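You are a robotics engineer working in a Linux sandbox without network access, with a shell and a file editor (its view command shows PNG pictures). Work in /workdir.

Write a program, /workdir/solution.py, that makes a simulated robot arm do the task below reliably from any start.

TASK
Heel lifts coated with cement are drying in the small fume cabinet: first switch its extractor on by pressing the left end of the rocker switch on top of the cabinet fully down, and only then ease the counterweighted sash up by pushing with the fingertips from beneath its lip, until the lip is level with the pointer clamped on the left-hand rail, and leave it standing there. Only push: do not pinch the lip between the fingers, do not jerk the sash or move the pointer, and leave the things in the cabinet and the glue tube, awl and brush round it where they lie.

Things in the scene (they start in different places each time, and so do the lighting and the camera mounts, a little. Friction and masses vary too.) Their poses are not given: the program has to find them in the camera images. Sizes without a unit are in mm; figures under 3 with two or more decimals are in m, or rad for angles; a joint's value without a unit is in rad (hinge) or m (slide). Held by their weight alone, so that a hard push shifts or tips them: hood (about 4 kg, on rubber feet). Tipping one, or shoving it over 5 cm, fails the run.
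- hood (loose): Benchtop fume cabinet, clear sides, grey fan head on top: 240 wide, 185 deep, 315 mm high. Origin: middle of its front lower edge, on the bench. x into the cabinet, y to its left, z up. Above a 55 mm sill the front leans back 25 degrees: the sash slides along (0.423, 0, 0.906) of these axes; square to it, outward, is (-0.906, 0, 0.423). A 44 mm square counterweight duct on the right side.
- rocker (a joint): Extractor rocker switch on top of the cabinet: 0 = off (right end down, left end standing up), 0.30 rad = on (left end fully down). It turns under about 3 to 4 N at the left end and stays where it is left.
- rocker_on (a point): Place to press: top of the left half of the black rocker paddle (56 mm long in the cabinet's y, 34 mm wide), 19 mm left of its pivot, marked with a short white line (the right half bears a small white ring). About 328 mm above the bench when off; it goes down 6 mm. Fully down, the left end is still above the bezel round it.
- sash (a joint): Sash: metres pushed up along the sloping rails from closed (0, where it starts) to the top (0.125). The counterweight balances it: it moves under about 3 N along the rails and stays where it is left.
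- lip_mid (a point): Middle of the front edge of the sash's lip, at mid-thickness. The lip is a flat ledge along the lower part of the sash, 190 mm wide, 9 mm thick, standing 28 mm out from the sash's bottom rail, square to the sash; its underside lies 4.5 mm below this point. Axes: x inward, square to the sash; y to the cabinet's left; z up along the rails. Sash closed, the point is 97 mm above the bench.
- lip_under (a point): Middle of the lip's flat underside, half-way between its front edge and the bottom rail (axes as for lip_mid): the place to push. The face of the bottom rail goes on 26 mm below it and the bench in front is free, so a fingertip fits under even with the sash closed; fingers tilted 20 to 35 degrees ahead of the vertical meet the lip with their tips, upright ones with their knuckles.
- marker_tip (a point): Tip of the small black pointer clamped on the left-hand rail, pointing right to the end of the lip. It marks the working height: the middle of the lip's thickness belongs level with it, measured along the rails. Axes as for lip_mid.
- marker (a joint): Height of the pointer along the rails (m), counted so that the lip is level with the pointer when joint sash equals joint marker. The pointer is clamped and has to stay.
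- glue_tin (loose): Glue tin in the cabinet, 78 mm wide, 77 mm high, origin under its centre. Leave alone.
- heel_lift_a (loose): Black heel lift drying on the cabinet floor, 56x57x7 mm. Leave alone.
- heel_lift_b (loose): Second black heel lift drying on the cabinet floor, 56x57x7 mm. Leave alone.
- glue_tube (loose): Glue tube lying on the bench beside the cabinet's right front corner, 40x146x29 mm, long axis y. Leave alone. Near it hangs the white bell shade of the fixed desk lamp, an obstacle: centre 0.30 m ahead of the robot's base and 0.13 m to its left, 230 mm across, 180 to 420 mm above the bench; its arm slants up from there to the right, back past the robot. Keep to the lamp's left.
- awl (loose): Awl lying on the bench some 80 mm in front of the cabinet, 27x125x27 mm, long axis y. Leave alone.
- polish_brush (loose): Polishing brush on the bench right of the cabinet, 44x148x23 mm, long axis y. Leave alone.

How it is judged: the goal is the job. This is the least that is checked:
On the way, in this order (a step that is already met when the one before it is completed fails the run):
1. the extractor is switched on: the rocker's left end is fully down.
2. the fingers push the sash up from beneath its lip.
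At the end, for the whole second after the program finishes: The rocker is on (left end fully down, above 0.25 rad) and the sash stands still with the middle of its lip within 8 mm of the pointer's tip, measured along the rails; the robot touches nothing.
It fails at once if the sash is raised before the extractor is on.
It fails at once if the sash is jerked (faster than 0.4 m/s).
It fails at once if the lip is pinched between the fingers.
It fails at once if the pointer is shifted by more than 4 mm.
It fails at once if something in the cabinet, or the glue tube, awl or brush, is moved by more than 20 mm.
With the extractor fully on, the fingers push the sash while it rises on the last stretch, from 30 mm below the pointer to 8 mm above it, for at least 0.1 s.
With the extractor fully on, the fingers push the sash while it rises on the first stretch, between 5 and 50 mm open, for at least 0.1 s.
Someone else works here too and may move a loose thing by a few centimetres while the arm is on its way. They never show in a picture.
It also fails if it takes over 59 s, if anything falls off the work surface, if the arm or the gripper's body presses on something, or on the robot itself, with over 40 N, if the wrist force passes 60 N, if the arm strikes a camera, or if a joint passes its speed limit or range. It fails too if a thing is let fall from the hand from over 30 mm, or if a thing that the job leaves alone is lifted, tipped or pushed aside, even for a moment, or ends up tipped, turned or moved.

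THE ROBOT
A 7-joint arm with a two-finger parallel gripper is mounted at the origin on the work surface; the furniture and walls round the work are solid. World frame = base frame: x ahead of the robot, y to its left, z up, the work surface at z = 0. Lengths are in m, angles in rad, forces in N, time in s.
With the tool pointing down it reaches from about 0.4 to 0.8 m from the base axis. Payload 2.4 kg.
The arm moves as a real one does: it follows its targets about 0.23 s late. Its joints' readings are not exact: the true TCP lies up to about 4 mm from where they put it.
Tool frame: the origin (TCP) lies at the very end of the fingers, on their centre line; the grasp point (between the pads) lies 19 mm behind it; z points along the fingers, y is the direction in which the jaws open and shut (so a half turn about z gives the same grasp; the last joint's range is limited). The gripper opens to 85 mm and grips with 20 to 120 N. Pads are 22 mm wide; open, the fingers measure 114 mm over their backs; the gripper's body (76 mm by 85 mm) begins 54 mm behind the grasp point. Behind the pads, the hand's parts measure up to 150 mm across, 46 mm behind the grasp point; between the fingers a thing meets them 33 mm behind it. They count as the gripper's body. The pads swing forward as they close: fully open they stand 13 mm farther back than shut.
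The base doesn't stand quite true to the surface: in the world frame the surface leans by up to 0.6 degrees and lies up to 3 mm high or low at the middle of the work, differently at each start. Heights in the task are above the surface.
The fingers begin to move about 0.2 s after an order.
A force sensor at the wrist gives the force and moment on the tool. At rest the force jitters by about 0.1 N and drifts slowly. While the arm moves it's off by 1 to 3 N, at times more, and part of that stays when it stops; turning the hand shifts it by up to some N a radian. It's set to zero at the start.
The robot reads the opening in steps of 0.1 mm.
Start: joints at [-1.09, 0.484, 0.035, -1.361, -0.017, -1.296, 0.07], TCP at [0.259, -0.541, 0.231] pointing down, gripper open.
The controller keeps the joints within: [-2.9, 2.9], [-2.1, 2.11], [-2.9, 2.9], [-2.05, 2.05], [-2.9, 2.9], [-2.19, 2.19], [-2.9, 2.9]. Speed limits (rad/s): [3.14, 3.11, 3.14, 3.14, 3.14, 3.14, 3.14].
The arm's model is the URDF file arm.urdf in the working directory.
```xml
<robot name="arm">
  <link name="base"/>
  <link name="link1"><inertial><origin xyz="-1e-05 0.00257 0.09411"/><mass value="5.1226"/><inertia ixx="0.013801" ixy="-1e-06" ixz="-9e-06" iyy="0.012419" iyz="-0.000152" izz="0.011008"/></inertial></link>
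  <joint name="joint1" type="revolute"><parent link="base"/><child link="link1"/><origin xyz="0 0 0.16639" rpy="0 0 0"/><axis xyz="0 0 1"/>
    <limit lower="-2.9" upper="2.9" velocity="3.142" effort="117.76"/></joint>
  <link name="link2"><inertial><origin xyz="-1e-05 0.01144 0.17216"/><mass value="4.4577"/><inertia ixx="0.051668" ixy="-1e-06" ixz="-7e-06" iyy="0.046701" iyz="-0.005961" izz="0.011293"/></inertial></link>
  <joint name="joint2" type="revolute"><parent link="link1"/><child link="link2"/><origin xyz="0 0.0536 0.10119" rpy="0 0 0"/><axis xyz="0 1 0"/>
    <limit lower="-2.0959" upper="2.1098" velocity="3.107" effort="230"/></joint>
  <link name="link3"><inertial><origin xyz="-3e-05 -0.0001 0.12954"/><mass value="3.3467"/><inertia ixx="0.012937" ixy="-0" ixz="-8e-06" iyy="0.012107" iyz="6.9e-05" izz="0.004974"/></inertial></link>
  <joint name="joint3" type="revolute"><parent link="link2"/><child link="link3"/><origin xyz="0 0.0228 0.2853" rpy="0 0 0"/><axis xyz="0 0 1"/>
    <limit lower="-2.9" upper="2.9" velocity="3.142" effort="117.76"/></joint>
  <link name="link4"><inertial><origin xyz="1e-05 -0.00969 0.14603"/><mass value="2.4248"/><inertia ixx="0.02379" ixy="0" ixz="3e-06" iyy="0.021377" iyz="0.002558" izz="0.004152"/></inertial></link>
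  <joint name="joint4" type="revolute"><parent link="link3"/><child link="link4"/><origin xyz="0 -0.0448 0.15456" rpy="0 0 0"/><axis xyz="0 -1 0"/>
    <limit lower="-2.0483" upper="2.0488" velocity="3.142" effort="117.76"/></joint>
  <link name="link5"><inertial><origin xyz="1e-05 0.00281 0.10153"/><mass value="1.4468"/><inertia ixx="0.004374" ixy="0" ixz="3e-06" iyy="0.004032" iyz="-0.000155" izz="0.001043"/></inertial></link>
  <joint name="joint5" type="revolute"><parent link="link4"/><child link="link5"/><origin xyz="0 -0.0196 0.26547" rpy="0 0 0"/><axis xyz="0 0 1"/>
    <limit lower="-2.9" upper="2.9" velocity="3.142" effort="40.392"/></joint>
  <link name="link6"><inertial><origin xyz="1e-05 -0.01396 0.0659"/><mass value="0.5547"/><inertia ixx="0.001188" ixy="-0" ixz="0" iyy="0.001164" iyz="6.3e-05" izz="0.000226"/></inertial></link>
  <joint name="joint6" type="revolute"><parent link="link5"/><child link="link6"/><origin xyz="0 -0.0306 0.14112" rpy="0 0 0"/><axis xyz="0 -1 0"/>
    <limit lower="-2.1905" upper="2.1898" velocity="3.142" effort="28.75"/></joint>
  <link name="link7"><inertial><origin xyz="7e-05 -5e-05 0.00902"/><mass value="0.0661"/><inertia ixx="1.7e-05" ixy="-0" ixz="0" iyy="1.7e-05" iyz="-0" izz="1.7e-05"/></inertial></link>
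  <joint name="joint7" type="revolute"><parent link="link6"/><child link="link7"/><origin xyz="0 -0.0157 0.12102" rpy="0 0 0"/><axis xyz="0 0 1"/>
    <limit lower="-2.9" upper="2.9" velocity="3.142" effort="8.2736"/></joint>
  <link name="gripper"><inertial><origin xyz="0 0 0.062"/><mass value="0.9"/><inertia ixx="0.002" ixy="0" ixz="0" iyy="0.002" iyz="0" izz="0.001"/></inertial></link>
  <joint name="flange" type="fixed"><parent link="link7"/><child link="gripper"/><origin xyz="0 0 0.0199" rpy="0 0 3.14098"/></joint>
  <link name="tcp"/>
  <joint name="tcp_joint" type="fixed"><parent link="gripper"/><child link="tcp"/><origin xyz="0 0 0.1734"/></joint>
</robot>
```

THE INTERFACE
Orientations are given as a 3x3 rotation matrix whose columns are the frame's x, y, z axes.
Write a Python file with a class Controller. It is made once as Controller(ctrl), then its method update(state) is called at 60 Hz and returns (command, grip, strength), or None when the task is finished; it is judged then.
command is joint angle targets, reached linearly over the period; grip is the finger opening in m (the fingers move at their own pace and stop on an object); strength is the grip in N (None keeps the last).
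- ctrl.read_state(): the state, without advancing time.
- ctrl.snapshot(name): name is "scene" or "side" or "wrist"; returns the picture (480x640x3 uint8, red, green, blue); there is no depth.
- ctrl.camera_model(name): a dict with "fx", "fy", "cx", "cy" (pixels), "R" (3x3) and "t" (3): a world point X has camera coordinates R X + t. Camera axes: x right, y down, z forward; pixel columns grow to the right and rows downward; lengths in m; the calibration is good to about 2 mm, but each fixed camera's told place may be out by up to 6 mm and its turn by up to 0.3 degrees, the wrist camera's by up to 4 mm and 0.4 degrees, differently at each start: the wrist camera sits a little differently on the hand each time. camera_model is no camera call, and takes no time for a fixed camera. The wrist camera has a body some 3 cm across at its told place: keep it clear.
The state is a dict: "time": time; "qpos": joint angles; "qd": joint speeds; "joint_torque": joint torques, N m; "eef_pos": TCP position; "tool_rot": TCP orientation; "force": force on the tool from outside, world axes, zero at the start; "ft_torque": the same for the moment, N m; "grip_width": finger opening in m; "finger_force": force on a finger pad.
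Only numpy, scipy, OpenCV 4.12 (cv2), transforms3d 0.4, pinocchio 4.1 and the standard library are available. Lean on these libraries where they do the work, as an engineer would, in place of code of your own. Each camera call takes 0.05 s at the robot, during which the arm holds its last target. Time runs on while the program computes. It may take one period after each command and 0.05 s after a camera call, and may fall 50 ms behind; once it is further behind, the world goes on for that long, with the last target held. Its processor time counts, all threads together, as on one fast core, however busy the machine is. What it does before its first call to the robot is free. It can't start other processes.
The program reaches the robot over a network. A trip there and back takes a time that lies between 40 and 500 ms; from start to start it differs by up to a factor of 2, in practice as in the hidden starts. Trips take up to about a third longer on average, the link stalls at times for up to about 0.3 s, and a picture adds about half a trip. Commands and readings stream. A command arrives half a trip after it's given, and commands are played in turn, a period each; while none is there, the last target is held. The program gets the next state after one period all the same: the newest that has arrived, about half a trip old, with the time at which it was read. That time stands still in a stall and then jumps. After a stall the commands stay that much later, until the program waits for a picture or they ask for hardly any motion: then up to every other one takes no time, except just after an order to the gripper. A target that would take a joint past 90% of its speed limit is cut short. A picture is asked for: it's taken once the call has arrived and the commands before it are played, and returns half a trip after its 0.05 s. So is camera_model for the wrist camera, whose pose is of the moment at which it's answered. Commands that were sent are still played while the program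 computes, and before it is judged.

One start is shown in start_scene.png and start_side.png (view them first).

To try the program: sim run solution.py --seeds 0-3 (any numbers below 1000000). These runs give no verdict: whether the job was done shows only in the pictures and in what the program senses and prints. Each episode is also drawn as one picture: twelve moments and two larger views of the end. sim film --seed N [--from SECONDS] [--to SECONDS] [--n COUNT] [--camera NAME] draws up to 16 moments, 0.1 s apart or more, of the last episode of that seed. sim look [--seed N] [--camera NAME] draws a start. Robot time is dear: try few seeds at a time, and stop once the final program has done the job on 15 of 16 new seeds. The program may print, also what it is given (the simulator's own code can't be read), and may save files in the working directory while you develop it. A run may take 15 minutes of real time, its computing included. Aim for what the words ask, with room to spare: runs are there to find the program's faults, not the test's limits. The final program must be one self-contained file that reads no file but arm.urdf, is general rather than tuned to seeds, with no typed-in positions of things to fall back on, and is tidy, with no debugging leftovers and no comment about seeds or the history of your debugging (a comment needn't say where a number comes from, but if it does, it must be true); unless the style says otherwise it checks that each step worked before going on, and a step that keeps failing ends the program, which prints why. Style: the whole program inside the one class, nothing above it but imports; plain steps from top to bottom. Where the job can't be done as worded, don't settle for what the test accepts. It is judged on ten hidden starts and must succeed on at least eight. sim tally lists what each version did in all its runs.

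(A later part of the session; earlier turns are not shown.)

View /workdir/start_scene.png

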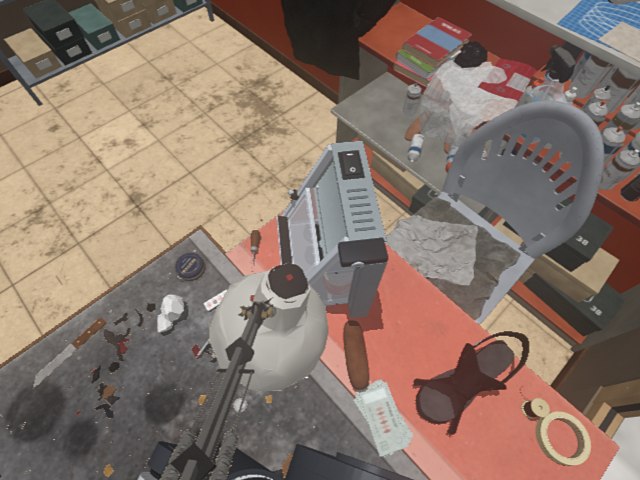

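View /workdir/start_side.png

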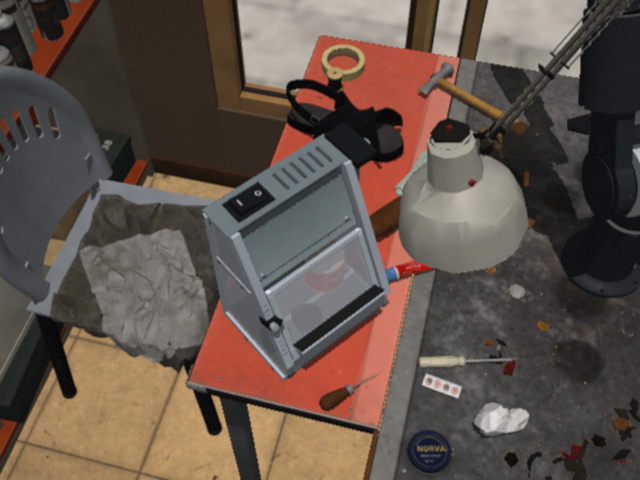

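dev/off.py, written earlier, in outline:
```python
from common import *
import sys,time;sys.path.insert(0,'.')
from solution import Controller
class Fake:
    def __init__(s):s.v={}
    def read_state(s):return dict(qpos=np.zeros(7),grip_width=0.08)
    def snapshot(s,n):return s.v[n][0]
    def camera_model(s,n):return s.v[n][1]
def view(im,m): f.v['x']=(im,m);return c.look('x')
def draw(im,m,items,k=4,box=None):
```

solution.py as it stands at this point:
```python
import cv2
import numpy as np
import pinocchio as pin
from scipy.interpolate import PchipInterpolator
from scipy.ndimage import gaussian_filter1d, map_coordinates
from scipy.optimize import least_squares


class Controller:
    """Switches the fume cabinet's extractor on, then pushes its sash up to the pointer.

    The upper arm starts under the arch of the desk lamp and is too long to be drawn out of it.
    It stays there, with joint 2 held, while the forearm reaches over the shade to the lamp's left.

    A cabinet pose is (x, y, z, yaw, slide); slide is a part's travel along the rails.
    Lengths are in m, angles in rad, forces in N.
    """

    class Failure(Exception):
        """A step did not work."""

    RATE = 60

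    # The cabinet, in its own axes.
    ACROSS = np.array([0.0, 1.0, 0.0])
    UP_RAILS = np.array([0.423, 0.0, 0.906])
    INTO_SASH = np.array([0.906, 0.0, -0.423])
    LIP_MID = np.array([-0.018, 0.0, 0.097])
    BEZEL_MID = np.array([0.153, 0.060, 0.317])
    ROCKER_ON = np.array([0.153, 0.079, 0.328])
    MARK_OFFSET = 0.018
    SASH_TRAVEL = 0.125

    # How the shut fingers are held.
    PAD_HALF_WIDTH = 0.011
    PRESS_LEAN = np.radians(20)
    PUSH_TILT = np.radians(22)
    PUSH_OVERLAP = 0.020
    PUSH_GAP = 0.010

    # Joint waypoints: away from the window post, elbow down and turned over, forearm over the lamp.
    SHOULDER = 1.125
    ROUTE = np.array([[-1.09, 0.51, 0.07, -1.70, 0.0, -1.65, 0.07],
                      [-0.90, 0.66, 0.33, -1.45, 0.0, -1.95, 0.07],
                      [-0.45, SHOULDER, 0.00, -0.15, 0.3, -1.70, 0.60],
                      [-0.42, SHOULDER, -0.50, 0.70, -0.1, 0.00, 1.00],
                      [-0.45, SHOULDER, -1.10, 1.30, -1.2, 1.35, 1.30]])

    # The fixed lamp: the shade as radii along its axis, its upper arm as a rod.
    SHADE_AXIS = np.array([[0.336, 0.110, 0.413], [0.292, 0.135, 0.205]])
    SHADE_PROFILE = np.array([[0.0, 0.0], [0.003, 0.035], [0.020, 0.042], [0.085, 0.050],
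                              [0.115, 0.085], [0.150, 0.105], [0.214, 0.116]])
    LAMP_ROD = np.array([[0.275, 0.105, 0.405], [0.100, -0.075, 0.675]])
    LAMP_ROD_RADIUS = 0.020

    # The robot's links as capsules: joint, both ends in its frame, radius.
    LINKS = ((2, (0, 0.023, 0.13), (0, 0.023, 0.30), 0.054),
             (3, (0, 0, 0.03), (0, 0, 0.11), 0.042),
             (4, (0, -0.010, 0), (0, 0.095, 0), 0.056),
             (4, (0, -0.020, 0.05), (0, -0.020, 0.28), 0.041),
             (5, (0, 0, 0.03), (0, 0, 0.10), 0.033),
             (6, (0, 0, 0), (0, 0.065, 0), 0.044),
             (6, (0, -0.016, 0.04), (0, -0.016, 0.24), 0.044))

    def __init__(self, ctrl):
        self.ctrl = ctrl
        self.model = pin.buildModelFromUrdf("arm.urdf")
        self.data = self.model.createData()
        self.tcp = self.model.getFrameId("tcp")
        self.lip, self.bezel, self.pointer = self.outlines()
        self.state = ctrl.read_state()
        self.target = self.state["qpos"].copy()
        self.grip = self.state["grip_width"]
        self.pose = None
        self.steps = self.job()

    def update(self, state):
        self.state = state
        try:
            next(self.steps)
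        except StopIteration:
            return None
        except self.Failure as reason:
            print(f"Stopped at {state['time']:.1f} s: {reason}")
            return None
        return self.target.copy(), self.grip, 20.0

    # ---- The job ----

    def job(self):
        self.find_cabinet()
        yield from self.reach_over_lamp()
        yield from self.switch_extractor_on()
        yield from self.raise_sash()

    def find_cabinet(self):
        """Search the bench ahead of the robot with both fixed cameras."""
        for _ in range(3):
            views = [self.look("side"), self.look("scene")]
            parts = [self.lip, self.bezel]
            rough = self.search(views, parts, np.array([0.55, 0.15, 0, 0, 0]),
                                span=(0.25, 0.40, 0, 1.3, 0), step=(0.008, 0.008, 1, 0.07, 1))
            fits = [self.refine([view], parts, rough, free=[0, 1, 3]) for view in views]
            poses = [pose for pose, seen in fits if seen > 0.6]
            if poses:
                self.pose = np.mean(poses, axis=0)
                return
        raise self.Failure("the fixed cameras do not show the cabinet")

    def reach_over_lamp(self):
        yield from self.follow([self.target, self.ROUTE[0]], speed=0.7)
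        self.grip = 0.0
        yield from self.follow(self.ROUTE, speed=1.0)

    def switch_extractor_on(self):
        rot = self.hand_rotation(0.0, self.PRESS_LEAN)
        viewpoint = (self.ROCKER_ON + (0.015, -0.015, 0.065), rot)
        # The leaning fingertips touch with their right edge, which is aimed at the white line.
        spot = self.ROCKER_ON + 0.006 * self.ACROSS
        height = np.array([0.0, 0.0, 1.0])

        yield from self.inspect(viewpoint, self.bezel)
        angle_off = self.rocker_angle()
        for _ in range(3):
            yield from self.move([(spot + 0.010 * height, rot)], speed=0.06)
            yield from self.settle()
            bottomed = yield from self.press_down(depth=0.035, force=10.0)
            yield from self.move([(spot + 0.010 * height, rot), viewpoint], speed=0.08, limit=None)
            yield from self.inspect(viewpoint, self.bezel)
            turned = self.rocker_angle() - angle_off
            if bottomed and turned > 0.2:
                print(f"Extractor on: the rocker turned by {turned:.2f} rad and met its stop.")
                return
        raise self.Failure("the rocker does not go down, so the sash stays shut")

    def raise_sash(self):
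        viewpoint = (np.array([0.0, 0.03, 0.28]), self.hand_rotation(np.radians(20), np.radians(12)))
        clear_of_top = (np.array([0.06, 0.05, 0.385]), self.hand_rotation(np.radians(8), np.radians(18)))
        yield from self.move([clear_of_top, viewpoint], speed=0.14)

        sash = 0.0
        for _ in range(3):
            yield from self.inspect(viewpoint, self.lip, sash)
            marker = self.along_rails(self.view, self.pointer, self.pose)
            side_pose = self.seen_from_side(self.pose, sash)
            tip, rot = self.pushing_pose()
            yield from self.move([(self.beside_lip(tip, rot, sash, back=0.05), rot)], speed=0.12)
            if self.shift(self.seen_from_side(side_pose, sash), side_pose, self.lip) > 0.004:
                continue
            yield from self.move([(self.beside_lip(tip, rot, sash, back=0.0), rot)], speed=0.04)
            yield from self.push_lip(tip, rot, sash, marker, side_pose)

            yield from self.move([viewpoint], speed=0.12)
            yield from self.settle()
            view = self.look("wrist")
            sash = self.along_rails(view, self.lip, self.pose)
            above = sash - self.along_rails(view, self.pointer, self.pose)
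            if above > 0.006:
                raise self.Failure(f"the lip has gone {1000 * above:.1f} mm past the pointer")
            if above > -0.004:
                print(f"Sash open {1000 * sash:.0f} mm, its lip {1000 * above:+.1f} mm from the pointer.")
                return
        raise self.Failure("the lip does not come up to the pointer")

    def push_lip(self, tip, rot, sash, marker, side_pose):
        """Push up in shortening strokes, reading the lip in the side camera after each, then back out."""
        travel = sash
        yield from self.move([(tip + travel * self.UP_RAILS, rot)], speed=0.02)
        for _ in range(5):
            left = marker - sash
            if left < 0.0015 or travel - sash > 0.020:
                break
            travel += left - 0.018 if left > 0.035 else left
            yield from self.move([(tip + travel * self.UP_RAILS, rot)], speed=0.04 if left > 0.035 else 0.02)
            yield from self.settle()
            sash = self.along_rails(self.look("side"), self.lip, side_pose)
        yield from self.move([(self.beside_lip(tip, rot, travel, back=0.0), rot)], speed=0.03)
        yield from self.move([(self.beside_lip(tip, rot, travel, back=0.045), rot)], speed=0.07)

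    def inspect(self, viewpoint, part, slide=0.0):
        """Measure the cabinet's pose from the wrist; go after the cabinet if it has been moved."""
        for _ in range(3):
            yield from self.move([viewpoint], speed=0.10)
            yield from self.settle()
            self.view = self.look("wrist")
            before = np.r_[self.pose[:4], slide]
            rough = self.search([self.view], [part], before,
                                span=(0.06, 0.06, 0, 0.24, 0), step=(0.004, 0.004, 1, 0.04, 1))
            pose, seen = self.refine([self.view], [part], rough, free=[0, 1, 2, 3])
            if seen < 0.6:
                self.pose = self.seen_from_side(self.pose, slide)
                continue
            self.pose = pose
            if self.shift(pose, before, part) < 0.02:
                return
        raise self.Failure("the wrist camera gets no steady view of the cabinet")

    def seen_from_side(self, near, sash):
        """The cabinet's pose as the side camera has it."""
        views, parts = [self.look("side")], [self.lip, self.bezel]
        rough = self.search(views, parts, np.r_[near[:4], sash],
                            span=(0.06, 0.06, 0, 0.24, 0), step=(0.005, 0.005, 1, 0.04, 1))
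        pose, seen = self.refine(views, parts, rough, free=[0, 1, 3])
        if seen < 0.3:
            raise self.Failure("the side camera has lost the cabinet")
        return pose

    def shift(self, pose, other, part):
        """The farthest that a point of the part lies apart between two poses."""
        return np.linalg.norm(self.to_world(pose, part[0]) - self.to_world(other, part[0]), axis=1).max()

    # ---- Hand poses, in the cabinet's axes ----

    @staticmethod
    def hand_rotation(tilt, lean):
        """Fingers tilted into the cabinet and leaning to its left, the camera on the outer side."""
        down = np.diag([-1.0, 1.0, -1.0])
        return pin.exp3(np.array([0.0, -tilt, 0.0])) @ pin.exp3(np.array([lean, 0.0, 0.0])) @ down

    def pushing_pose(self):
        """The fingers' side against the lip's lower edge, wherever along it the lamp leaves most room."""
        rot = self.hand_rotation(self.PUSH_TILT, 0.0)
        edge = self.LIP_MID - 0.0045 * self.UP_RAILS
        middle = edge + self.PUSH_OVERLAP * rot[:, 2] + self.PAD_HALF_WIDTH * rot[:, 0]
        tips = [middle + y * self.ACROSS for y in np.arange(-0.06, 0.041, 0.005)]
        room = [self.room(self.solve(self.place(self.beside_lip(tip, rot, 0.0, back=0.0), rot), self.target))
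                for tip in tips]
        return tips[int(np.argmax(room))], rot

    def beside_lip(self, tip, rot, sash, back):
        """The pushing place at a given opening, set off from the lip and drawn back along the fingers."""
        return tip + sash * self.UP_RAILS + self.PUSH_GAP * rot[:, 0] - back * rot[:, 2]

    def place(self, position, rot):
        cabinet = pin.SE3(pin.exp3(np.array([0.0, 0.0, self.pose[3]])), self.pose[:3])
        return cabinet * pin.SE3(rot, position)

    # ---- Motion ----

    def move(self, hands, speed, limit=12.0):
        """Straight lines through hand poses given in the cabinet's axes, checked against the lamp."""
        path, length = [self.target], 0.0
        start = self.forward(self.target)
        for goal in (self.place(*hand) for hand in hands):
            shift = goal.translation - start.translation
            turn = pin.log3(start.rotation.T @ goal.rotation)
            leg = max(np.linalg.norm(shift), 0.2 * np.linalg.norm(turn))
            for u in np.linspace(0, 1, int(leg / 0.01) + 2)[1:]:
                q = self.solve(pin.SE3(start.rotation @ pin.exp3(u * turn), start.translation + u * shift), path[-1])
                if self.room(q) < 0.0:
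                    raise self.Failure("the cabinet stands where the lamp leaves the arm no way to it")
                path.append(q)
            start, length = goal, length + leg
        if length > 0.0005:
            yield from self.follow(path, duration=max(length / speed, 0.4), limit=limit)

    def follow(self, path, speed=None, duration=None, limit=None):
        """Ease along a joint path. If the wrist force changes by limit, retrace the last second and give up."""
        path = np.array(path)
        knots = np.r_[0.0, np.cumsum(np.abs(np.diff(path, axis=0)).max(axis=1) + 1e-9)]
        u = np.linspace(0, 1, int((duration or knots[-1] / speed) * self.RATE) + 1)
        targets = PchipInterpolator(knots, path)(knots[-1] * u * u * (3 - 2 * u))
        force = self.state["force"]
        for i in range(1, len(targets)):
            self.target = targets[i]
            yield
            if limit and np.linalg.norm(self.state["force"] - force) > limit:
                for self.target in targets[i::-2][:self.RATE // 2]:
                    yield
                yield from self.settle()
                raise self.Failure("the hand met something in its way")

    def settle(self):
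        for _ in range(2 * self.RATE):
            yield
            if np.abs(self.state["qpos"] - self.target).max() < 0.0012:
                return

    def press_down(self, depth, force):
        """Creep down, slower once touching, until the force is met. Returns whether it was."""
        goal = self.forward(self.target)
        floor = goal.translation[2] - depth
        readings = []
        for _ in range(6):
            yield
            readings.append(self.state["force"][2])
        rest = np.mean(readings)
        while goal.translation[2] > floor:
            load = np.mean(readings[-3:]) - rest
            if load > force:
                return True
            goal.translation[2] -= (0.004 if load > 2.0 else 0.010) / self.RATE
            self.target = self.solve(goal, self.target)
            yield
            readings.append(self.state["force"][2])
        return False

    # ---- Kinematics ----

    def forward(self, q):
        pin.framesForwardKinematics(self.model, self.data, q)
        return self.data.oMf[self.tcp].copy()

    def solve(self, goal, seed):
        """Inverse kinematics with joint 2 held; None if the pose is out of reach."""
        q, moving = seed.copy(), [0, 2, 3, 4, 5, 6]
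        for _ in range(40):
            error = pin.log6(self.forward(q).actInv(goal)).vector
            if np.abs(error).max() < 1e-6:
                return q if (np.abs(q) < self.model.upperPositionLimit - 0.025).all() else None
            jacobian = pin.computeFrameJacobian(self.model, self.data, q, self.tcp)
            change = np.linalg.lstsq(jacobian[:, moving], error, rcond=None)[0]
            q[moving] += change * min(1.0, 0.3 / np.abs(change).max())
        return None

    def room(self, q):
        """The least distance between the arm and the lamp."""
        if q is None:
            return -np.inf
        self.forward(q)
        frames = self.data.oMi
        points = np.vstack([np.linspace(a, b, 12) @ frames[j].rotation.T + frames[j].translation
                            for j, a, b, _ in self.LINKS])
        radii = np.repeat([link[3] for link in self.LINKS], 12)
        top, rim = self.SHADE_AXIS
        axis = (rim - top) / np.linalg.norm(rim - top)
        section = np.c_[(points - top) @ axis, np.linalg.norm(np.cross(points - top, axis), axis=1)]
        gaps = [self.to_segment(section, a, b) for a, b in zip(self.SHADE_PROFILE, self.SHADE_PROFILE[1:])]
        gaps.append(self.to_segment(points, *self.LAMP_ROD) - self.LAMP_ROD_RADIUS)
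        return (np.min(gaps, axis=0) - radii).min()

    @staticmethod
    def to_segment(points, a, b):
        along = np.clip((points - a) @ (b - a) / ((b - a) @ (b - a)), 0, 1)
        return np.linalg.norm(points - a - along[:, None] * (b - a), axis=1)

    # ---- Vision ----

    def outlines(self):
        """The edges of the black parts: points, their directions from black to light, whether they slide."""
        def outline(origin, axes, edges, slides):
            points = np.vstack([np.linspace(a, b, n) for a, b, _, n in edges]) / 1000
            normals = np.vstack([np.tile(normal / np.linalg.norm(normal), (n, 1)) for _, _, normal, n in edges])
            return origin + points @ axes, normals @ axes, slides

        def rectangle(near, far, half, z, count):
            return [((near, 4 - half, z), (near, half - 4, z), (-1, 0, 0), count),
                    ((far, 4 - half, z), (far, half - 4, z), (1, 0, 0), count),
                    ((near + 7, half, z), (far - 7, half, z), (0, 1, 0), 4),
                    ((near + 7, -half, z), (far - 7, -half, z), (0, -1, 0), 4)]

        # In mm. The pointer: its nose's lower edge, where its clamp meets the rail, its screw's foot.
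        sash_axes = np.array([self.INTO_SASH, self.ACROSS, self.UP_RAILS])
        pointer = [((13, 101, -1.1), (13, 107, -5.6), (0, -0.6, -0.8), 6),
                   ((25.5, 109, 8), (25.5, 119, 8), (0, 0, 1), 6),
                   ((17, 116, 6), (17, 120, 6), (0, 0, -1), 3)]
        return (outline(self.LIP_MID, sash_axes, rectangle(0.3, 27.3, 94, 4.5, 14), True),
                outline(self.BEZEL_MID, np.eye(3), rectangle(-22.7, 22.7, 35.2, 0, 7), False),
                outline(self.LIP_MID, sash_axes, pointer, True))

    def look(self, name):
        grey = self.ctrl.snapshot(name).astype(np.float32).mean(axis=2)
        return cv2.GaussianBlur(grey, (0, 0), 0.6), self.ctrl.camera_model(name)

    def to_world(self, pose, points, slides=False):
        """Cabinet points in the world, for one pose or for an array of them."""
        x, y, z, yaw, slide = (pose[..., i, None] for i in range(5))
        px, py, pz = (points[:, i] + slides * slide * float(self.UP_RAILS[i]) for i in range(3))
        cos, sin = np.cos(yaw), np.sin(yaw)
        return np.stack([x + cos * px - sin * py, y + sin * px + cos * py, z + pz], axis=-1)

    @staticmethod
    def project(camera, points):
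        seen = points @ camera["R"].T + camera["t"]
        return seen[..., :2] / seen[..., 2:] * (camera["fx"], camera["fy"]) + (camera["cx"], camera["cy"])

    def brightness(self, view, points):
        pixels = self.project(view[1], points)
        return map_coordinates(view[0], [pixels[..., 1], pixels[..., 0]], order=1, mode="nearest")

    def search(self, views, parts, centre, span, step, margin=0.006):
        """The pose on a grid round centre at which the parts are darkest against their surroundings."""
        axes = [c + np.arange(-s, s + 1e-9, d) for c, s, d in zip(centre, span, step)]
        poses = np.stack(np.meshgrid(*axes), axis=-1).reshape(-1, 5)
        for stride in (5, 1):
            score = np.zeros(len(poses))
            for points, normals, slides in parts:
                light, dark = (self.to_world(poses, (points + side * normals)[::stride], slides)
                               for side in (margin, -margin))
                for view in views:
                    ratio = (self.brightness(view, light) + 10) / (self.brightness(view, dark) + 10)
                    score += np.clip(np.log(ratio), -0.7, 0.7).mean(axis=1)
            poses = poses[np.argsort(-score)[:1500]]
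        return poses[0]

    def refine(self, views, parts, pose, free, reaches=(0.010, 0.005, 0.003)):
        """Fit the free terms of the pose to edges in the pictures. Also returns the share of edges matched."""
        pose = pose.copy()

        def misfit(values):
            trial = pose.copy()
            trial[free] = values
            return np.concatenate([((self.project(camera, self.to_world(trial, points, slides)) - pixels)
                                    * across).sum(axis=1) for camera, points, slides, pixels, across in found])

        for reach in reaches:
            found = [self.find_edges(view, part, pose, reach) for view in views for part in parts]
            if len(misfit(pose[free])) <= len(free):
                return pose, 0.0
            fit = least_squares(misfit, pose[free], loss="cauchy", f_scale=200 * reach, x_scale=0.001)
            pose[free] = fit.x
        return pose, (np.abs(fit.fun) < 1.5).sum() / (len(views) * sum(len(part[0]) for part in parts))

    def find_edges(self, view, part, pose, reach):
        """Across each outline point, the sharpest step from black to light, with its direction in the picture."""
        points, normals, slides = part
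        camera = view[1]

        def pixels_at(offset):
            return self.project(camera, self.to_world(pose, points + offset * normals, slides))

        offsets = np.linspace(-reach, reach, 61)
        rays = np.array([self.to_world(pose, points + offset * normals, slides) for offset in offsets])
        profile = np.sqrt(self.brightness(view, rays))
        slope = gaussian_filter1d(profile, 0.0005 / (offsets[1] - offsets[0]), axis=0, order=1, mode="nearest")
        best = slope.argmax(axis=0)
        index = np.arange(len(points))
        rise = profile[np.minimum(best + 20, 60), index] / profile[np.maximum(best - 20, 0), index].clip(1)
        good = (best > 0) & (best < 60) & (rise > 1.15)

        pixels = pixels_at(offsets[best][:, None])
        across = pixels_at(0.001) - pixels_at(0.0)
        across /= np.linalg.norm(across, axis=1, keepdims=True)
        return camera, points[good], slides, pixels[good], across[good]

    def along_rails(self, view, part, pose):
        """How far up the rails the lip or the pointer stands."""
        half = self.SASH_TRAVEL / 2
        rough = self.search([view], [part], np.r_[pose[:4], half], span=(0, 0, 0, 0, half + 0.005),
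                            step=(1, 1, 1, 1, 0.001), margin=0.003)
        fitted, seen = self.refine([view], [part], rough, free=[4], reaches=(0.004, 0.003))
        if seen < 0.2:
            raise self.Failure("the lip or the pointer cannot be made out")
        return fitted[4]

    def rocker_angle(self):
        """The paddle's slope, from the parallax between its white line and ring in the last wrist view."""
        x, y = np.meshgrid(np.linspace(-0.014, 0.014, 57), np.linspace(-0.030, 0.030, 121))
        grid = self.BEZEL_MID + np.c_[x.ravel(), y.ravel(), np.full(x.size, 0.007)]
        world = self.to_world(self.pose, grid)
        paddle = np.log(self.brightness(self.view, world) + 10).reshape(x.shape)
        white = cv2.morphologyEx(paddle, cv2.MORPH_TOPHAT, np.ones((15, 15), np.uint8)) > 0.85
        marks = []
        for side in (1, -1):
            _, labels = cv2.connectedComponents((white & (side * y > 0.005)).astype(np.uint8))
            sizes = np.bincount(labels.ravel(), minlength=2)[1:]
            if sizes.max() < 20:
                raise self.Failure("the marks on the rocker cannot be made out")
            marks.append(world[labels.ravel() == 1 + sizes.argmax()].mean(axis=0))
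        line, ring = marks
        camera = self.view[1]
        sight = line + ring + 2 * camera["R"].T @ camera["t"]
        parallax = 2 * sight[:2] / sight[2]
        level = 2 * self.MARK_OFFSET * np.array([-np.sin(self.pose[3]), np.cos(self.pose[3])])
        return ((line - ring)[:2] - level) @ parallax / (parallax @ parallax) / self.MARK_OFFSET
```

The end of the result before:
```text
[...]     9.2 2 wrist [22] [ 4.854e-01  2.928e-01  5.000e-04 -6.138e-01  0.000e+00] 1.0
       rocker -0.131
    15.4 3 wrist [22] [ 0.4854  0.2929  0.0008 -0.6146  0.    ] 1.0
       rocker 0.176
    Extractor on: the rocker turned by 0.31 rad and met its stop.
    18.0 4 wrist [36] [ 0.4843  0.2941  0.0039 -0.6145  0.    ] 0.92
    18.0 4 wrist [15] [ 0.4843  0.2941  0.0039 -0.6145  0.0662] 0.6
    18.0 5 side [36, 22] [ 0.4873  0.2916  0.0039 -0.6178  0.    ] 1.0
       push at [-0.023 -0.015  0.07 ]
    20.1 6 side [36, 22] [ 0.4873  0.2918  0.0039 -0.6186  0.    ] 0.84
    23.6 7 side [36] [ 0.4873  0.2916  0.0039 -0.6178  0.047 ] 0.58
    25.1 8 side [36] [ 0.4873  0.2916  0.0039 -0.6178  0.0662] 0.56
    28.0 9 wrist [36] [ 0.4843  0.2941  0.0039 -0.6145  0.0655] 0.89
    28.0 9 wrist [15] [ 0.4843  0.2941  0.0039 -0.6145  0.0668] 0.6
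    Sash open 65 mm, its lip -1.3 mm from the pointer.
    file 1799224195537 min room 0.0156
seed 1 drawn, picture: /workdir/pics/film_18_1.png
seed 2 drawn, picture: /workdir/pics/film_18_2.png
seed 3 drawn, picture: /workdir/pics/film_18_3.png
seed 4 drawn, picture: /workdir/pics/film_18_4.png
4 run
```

```bash
cd /workdir; cat > dev/t20.py <<'E'
from off import *
ims=[]
for D in load('data/r_*')[-int(sys.argv[1]):]:
    W=[s for s in D['shots'] if s[0]=='wrist'];S=[s for s in D['shots'] if s[0]=='side']
    pose=W[-1][4];v=view(*W[-1][1:3]);s=c.along_rails(v,c.lip,pose);m=c.along_rails(v,c.pointer,pose)
    ims+=[cv2.resize(W[1][1][:,:,::-1],(480,480)),draw(*W[-1][1:3],[(c.lip,np.r_[pose[:4],s]),(c.pointer,np.r_[pose[:4],m])]),draw(*W[-1][1:3],[(c.pointer,np.r_[pose[:4],m])],box=35),cv2.resize(S[-1][1][160:420,180:440,::-1],(480,480),interpolation=cv2.INTER_CUBIC)]
    L=D['log'][400:];r=np.array([c.room(l[0]['qpos']) for l in L]);k=r.argmin()
    for st,q in L[k-30:k+40:10]:print('%.2f'%st['time'],round(c.room(st['qpos']),4),st['qpos'].round(2),(st['joint_torque']-pin.computeGeneralizedGravity(c.model,c.data,st['qpos']))[:5].round(1),st['finger_force'].__round__(1))
    print()
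sheet(ims,4)
E
sed -i '1a import pinocchio as pin' dev/t20.py; python dev/t20.py 4
```

View /workdir/pics/a.png

```text
20.32 0.018 [-0.27  1.13 -1.55  1.92 -1.47  1.62  2.22] [ 2.2  2.8 -2.6  1.9 -0.7] 0.0
20.48 0.0134 [-0.25  1.13 -1.61  1.93 -1.47  1.6   2.25] [ 1.6  2.7 -1.7  1.7 -0.7] 0.0
20.92 0.0077 [-0.22  1.13 -1.66  1.95 -1.48  1.58  2.28] [ 1.9  1.7 -2.3  2.2 -0.7] 0.0
21.08 0.0076 [-0.22  1.13 -1.67  1.95 -1.48  1.57  2.28] [ 2.   1.3 -3.3  2.5 -0.7] 0.0
21.25 0.0076 [-0.22  1.13 -1.68  1.95 -1.48  1.57  2.28] [-0.9  0.9 -3.6  2.5 -0.7] 0.0
21.42 0.0078 [-0.22  1.13 -1.69  1.95 -1.49  1.55  2.28] [-2.7  0.5 -3.6  2.4 -0.7] 0.0
21.57 0.0085 [-0.23  1.13 -1.71  1.96 -1.5   1.53  2.28] [-2.2  0.2 -3.3  2.4 -0.7] 0.0

19.74 0.0195 [-0.28  1.13 -1.59  1.92 -1.51  1.54  2.01] [ 1.7  2.9 -2.4  1.6 -0.7] 0.0
20.14 0.0126 [-0.25  1.13 -1.65  1.94 -1.52  1.51  2.05] [ 1.4  2.2 -2.   1.8 -0.7] 0.0
20.30 0.0122 [-0.24  1.13 -1.66  1.94 -1.52  1.51  2.06] [ 1.9  1.9 -3.   2.1 -0.7] 0.0
20.48 0.0122 [-0.24  1.13 -1.66  1.94 -1.53  1.51  2.06] [ 1.3  1.6 -3.8  2.2 -0.7] 0.0
20.63 0.0122 [-0.24  1.13 -1.68  1.94 -1.53  1.49  2.06] [-0.7  1.4 -3.8  2.2 -0.8] 0.0
20.81 0.0122 [-0.24  1.13 -1.7   1.94 -1.54  1.47  2.06] [-2.7  1.  -3.5  2.1 -0.7] 0.0
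20.98 0.0126 [-0.25  1.13 -1.72  1.95 -1.55  1.45  2.06] [-2.2  0.8 -3.2  2.1 -0.7] 0.0

22.49 0.0172 [-0.27  1.13 -1.77  1.92 -1.55  1.43  2.09] [-2.3  0.1 -2.5  2.2 -0.7] 0.0
22.65 0.0166 [-0.27  1.13 -1.79  1.92 -1.56  1.41  2.09] [-2.3 -0.2 -2.1  2.2 -0.6] 0.0
22.82 0.0158 [-0.27  1.13 -1.8   1.92 -1.56  1.4   2.09] [-3.  -0.6 -2.   1.5 -0.7] 0.0
22.98 0.0156 [-0.27  1.13 -1.8   1.92 -1.56  1.4   2.09] [-3.1 -1.  -1.7 -3.3 -0.7] 0.0
23.16 0.0161 [-0.28  1.13 -1.8   1.92 -1.56  1.4   2.08] [-2.1 -1.4  3.5 -2.  -0.5] 0.0
23.32 0.0165 [-0.28  1.13 -1.8   1.92 -1.56  1.4   2.07] [-3.7 -1.7  3.5 -4.9 -0.6] 1.6
23.48 0.0175 [-0.28  1.13 -1.79  1.91 -1.56  1.41  2.07] [-4.2 -2.   3.9 -5.3 -1. ] 2.3

20.01 0.0207 [-0.28  1.13 -1.62  1.88 -1.48  1.59  2.18] [ 1.6  3.6 -1.8  1.4  0.5] 0.0
20.43 0.0158 [-0.26  1.13 -1.68  1.89 -1.48  1.57  2.21] [ 1.9  2.9 -2.3  2.   0.2] 0.0
20.60 0.0156 [-0.26  1.13 -1.68  1.89 -1.48  1.57  2.21] [ 2.   2.6 -3.4  2.2 -0.3] 0.0
20.77 0.0156 [-0.26  1.13 -1.69  1.89 -1.49  1.56  2.21] [-0.7  2.4 -3.7  2.3 -0.7] 0.0
20.93 0.0157 [-0.26  1.13 -1.7   1.9  -1.49  1.54  2.21] [-2.8  2.1 -3.7  2.2 -0.8] 0.0
21.10 0.0164 [-0.26  1.13 -1.72  1.9  -1.5   1.52  2.22] [-2.2  1.8 -3.4  2.2 -0.7] 0.0
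21.26 0.017 [-0.27  1.13 -1.74  1.91 -1.51  1.5   2.22] [-2.1  1.5 -3.   2.1 -0.7] 0.0
```

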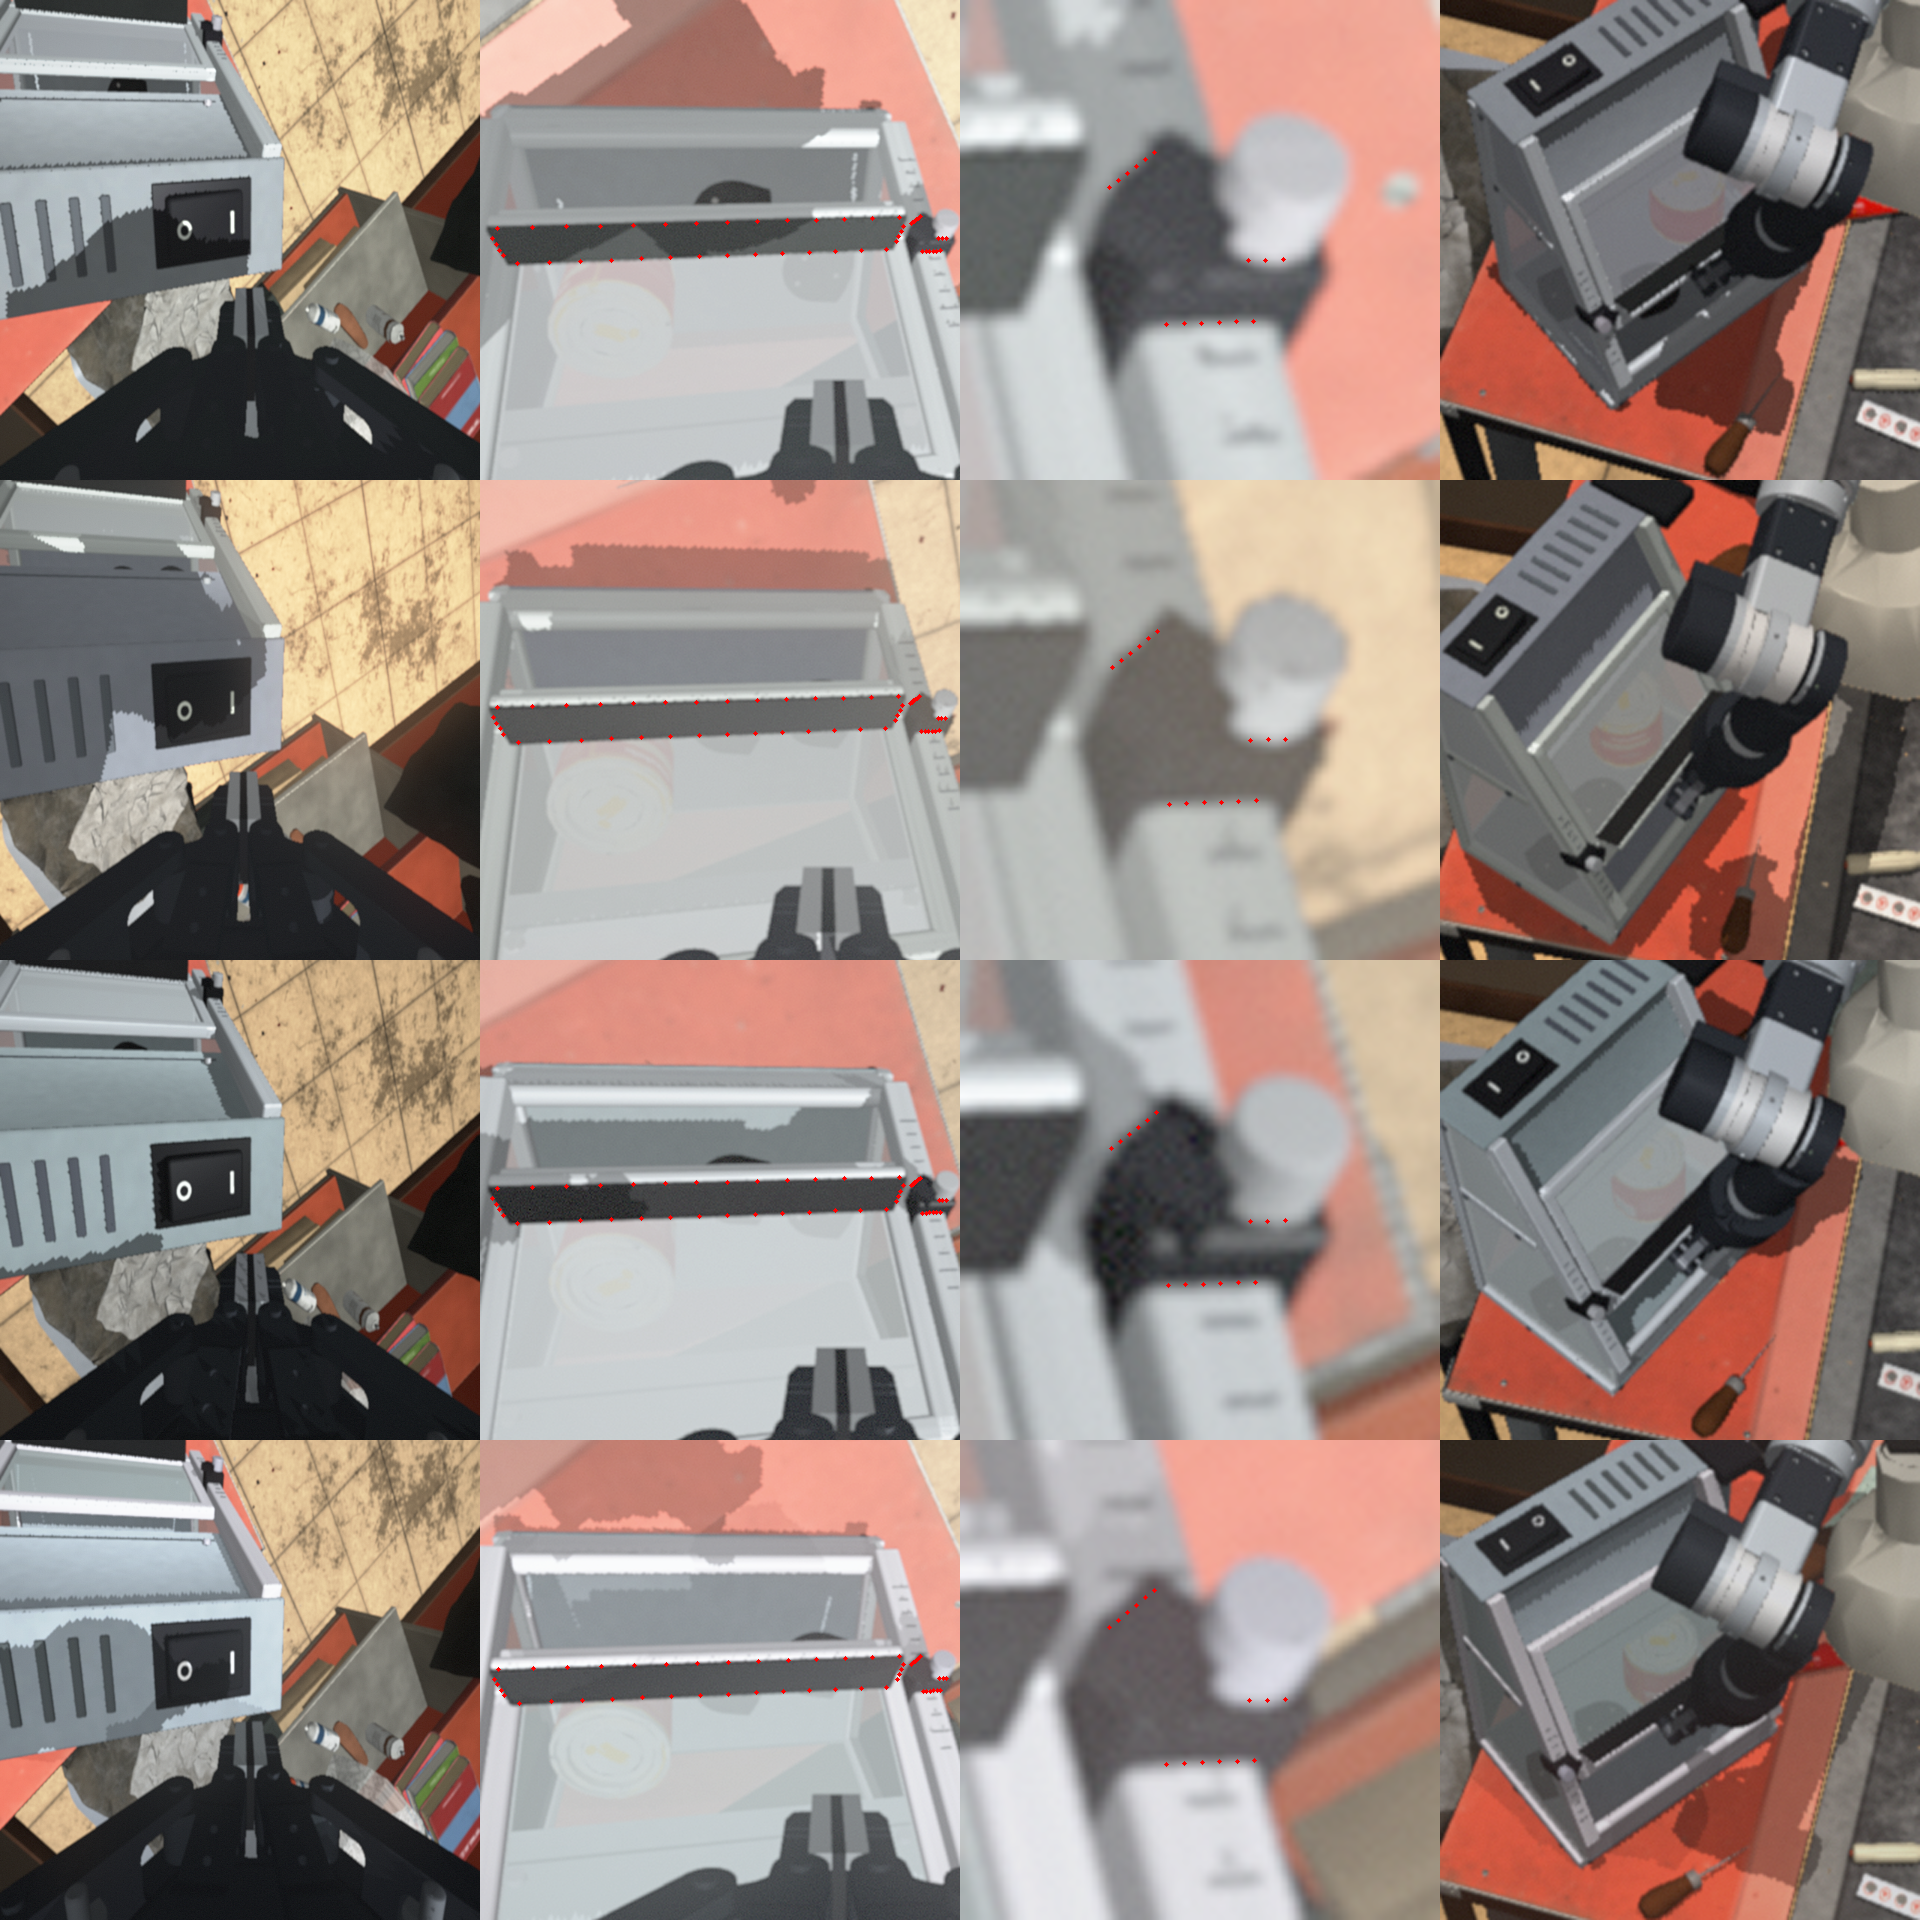

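```bash
cd /workdir; python - <<'E'
s=open('solution.py').read()
s=s.replace('''            yield from self.move([(self.beside_lip(tip, rot, sash, back=0.05), rot)], speed=0.12)
''','''            yield from self.move([(self.beside_lip(tip, rot, sash, back=0.05), upright)], speed=0.12)
''')
s=s.replace('''        yield from self.move([clear_of_top, viewpoint], speed=0.14)
''','''        # On the way down the hand is more upright than for pushing, which keeps the arm further from the lamp.
        upright = self.hand_rotation(self.PUSH_TILT - np.radians(5), np.radians(2))
        yield from self.move([clear_of_top, viewpoint], speed=0.14)
''')
a=s.index("    def settle");b=s.index("    def press_down")
s=s[:a]+'''    def settle(self):
        """Wait for the arm to catch up with its target; joint friction may leave it a little short."""
        for tick in range(3 * self.RATE):
            yield
            if np.abs(self.state["qpos"] - self.target).max() < (0.0012 if tick < self.RATE else 0.005):
                return
        raise self.Failure("the arm does not reach its target")

'''+s[b:]
a=s.index("        x, y = np.meshgrid(np.linspace(-0.014");b=s.index("        line, ring = marks")
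s=s[:a]+'''        x, y = np.meshgrid(np.linspace(-0.012, 0.012, 49), np.linspace(-0.028, 0.028, 113))
        grid = self.BEZEL_MID + np.c_[x.ravel(), y.ravel(), np.full(x.size, 0.007)]
        world = self.to_world(self.pose, grid)
        paddle = np.log(self.brightness(self.view, world) + 10).reshape(x.shape)
        whiteness = cv2.morphologyEx(paddle, cv2.MORPH_TOPHAT, np.ones((15, 15), np.uint8))
        marks = []
        for side in (1, -1):
            half = whiteness * (side * y > 0.005)
            if half.max() < 0.4:
                raise self.Failure("the marks on the rocker cannot be made out")
            _, labels = cv2.connectedComponents((half > 0.45 * half.max()).astype(np.uint8))
            marks.append(world[labels.ravel() == labels.flat[half.argmax()]].mean(axis=0))
'''+s[b:]
open('solution.py','w').write(s)
E
cat > dev/t21.py <<'E'
from off import *
for D in load('data/r_*'):
    W=[s for s in D['shots'] if s[0]=='wrist'][:2];o=[]
    for s in W:
        c.view=view(s[1],s[2]);c.pose,_=c.refine([c.view],[c.bezel],s[4],[0,1,2,3]);o.append(c.rocker_angle())
    print(np.round(o,3),round(o[1]-o[0],3))
E
python dev/t21.py
cat > dev/sweep.py <<'E'
from off import *
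class K(Controller):
    def follow(s,path,speed=None,duration=None,limit=None):
        s.target=np.array(path[-1])
        if duration: s.r.append(min(s.room(q) for q in path))
        yield
    def settle(s): yield
    def inspect(s,vp,part,slide=0): s.view=None;yield from s.move([vp],.1)
    def rocker_angle(s): s.a+=.3;return s.a
    def press_down(s,**k): yield;return True
    def look(s,n):return None
    def seen_from_side(s,n,sash):return s.pose
    def along_rails(s,v,part,pose):
        if part is s.pointer:return s.m
        s.k+=1;return s.m-.018 if s.k==1 else s.m
import io,contextlib
rng=np.random.default_rng(1)
for shift in (0,.03):
  R=[]
  for i in range(120):
    k=K(f);a=rng.uniform(0,6.3);k.pose=np.r_[rng.uniform(.442,.492)+shift*np.cos(a),rng.uniform(.283,.317)+shift*np.sin(a),rng.uniform(-.005,.005),rng.uniform(-.65,-.35),0]
    k.r=[];k.a=0;k.k=0;k.m=rng.uniform(.05,.115);k.target=k.ROUTE[-1].copy()
    try:
        with contextlib.redirect_stdout(io.StringIO()):
            for _ in k.switch_extractor_on():pass
            for _ in k.raise_sash():pass
        R.append(min(k.r))
        if R[-1]<.005:print('tight',k.pose,np.argmin(k.r),np.round(k.r,3))
    except k.Failure as e:R.append(-1);print('fail',k.pose,len(k.r))
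  print(shift,np.percentile(R,[0,2,10,50,90]))
E
python dev/sweep.py
```

```text
[-0.144  0.178] 0.322
[-0.144  0.183] 0.327
[-0.138  0.174] 0.311
[-0.137  0.155] 0.292
[-0.144  0.155] 0.299
[-0.135  0.193] 0.328
0 [0.0085 0.0096 0.0105 0.0134 0.0162]
tight [ 0.4159  0.314   0.0045 -0.5042  0.    ] 5 [0.048 0.05  0.05  0.029 0.015 0.001 0.001 0.006 0.016 0.016 0.011 0.011]
tight [ 0.4165  0.3025 -0.0028 -0.5512  0.    ] 5 [0.048 0.055 0.055 0.034 0.016 0.002 0.002 0.007 0.018 0.018 0.013 0.013]
tight [ 0.4157  0.2973 -0.0025 -0.5858  0.    ] 5 [0.048 0.057 0.057 0.035 0.018 0.005 0.005 0.008 0.032 0.032 0.024 0.024]
tight [ 0.4169  0.3074 -0.0019 -0.3979  0.    ] 5 [0.048 0.048 0.048 0.039 0.016 0.002 0.002 0.006 0.021 0.021 0.016 0.016]
tight [ 0.4335  0.3433  0.0025 -0.5369  0.    ] 5 [0.043 0.043 0.043 0.014 0.014 0.001 0.001 0.006 0.027 0.027 0.019 0.014]
fail [ 0.4345  0.2629  0.0041 -0.3718  0.    ] 4
0.03 [-1.      0.0016  0.0083  0.0126  0.0186]
```

```bash
cd /workdir; python - <<'E'
s=open('solution.py').read()
s=s.replace("np.arange(-0.06, 0.041, 0.005)","np.arange(-0.06, 0.056, 0.005)")
s=s.replace('''        travel = sash
''','''        travel = sash - 0.006
''').replace("travel += left - 0.018 if left > 0.035 else left","travel += left - 0.012 if left > 0.035 else left")
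s=s.replace('''                for self.target in targets[i::-2][:self.RATE // 2]:
                    yield
''','''                for earlier in targets[i::-2][:self.RATE // 2]:
                    self.target = earlier
                    yield
''')
s=s.replace('''        self.pose = None
''','''        self.pose = None
        self.view = None
''')
s=s.replace('''        yield from self.follow(self.ROUTE, speed=1.0)
''','''        yield from self.follow(self.ROUTE, speed=1.0)
        if self.state["grip_width"] > 0.003:
            raise self.Failure("the fingers do not shut")
''')
open('solution.py','w').write(s)
E
sed -i 's/range(120)/range(200)/' dev/sweep.py; python dev/sweep.py
cat > dev/inject.py <<'E'
    def reach_over_lamp(s):
        yield from super().reach_over_lamp()
        s.pose=s.pose+np.array([-.025,.03,0,.1,0])
    def switch_extractor_on(s):
        yield from super().switch_extractor_on()
        s.pose=s.pose+np.array([.025,-.025,0,-.08,0])
E
cat solution.py dev/wrap.py dev/inject.py > dev/run.py; sim run dev/run.py --seeds 5-6
```

```text
0 [0.0074 0.0088 0.0099 0.0131 0.016 ]
tight [ 0.4169  0.3074 -0.0019 -0.3979  0.    ] 5 [0.048 0.048 0.048 0.039 0.016 0.002 0.002 0.005 0.021 0.021 0.016 0.016]
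tight [ 0.4335  0.3433  0.0025 -0.5369  0.    ] 5 [0.043 0.043 0.043 0.014 0.014 0.001 0.001 0.004 0.027 0.027 0.019 0.014]
tight [ 0.4344  0.3273 -0.002  -0.5397  0.    ] 5 [0.047 0.047 0.047 0.023 0.018 0.004 0.004 0.006 0.028 0.027 0.021 0.021]
tight [ 0.4397  0.3423 -0.0042 -0.6326  0.    ] 5 [0.048 0.048 0.048 0.01  0.01  0.    0.    0.003 0.027 0.027 0.019 0.01 ]
tight [ 0.435   0.3412 -0.0034 -0.429   0.    ] 5 [0.039 0.039 0.039 0.022 0.016 0.002 0.002 0.004 0.023 0.023 0.018 0.018]
tight [ 0.4174  0.3022 -0.0036 -0.3756  0.    ] 5 [0.048 0.048 0.048 0.042 0.016 0.002 0.002 0.004 0.023 0.023 0.018 0.018]
tight [ 0.4176  0.2978 -0.0024 -0.4927  0.    ] 5 [0.048 0.054 0.054 0.039 0.018 0.004 0.004 0.007 0.019 0.019 0.015 0.015]
tight [ 0.4242  0.3108 -0.0048 -0.5293  0.    ] 5 [0.048 0.052 0.052 0.032 0.018 0.004 0.004 0.006 0.023 0.023 0.018 0.018]
0.03 [0.0001 0.0022 0.0072 0.0119 0.0179]
seed 5: ran (33.01 s, 1.62 s of it while the program computed)
  peaks (forces smoothed over 0.04 s; joint_speed as a share of its limit): {'wrist_N': 13.15, 'joint_speed': 0.56}
  printed:
    0.0 1 scene [36, 22] [ 0.4818  0.3047  0.     -0.5777  0.    ] 1.0
    0.0 1 scene [36, 22] [ 0.4831  0.3031  0.     -0.5738  0.    ] 0.88
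    8.8 2 wrist [22] [ 4.760e-01  3.094e-01 -2.000e-04 -5.666e-01  0.000e+00] 1.0
    10.1 3 wrist [22] [ 4.765e-01  3.089e-01  1.000e-04 -5.661e-01  0.000e+00] 1.0
       rocker -0.141
    16.7 4 wrist [22] [ 4.764e-01  3.093e-01  5.000e-04 -5.671e-01  0.000e+00] 1.0
       rocker 0.174
    Extractor on: the rocker turned by 0.31 rad and met its stop.
    19.0 5 wrist [36] [ 0.4769  0.311  -0.0009 -0.5645  0.    ] 1.0
    20.2 6 wrist [36] [ 0.4767  0.3113 -0.0021 -0.5708  0.    ] 1.0
    20.2 6 wrist [15] [ 0.4767  0.3113 -0.0021 -0.5708  0.102 ] 0.8
    20.2 7 side [36, 22] [ 0.4823  0.3035 -0.0021 -0.5778  0.    ] 1.0
       push at [-0.023 -0.025  0.07 ]
    22.4 8 side [36, 22] [ 0.4825  0.3037 -0.0021 -0.5807  0.    ] 0.88
    26.9 9 side [36] [ 0.4823  0.3035 -0.0021 -0.5778  0.0783] 0.69
    28.6 10 side [36] [ 0.4823  0.3035 -0.0021 -0.5778  0.1017] 0.64
    31.3 11 wrist [36] [ 0.4767  0.3113 -0.0021 -0.5708  0.1018] 0.86
    31.3 11 wrist [15] [ 0.4767  0.3113 -0.0021 -0.5708  0.1026] 0.8
    Sash open 102 mm, its lip -0.8 mm from the pointer.
    file 1799224348507 min room 0.0123
seed 6: ran (32.11 s, 1.58 s of it while the program computed)
  peaks (forces smoothed over 0.04 s; joint_speed as a share of its limit): {'wrist_N': 15.71, 'joint_speed': 0.56}
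  printed:
    0.0 1 scene [36, 22] [ 0.4663  0.2856  0.     -0.5259  0.    ] 1.0
    0.0 1 scene [36, 22] [ 0.4685  0.2874  0.     -0.5265  0.    ] 0.84
    8.7 2 wrist [22] [ 0.4606  0.285   0.0067 -0.5078  0.    ] 1.0
    10.0 3 wrist [22] [ 0.4613  0.2853  0.0062 -0.5127  0.    ] 1.0
       rocker -0.142
    16.8 4 wrist [22] [ 0.4613  0.2852  0.0059 -0.5105  0.    ] 1.0
       rocker 0.171
    Extractor on: the rocker turned by 0.31 rad and met its stop.
    19.2 5 wrist [36] [ 0.4585  0.287   0.0073 -0.5114  0.    ] 1.0
    20.4 6 wrist [36] [ 0.4585  0.2879  0.0071 -0.5174  0.    ] 1.0
    20.4 6 wrist [15] [ 0.4585  0.2879  0.0071 -0.5174  0.0734] 1.0
    20.4 7 side [36, 22] [ 0.465   0.2895  0.0071 -0.5227  0.    ] 1.0
       push at [-0.023  0.01   0.07 ]
    22.4 8 side [36, 22] [ 0.4648  0.2894  0.0071 -0.5223  0.    ] 0.79
    26.2 9 side [36] [ 0.465   0.2895  0.0071 -0.5227  0.0553] 0.61
    27.7 10 side [36] [ 0.465   0.2895  0.0071 -0.5227  0.073 ] 0.58
    30.4 11 wrist [36] [ 0.4585  0.2879  0.0071 -0.5174  0.0731] 0.94
    30.4 11 wrist [15] [ 0.4585  0.2879  0.0071 -0.5174  0.074 ] 1.0
    Sash open 73 mm, its lip -0.9 mm from the pointer.
    file 1799224348507 min room 0.0142
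seed 5 drawn, picture: /workdir/pics/film_20_5.png
seed 6 drawn, picture: /workdir/pics/film_20_6.png
2 run
```

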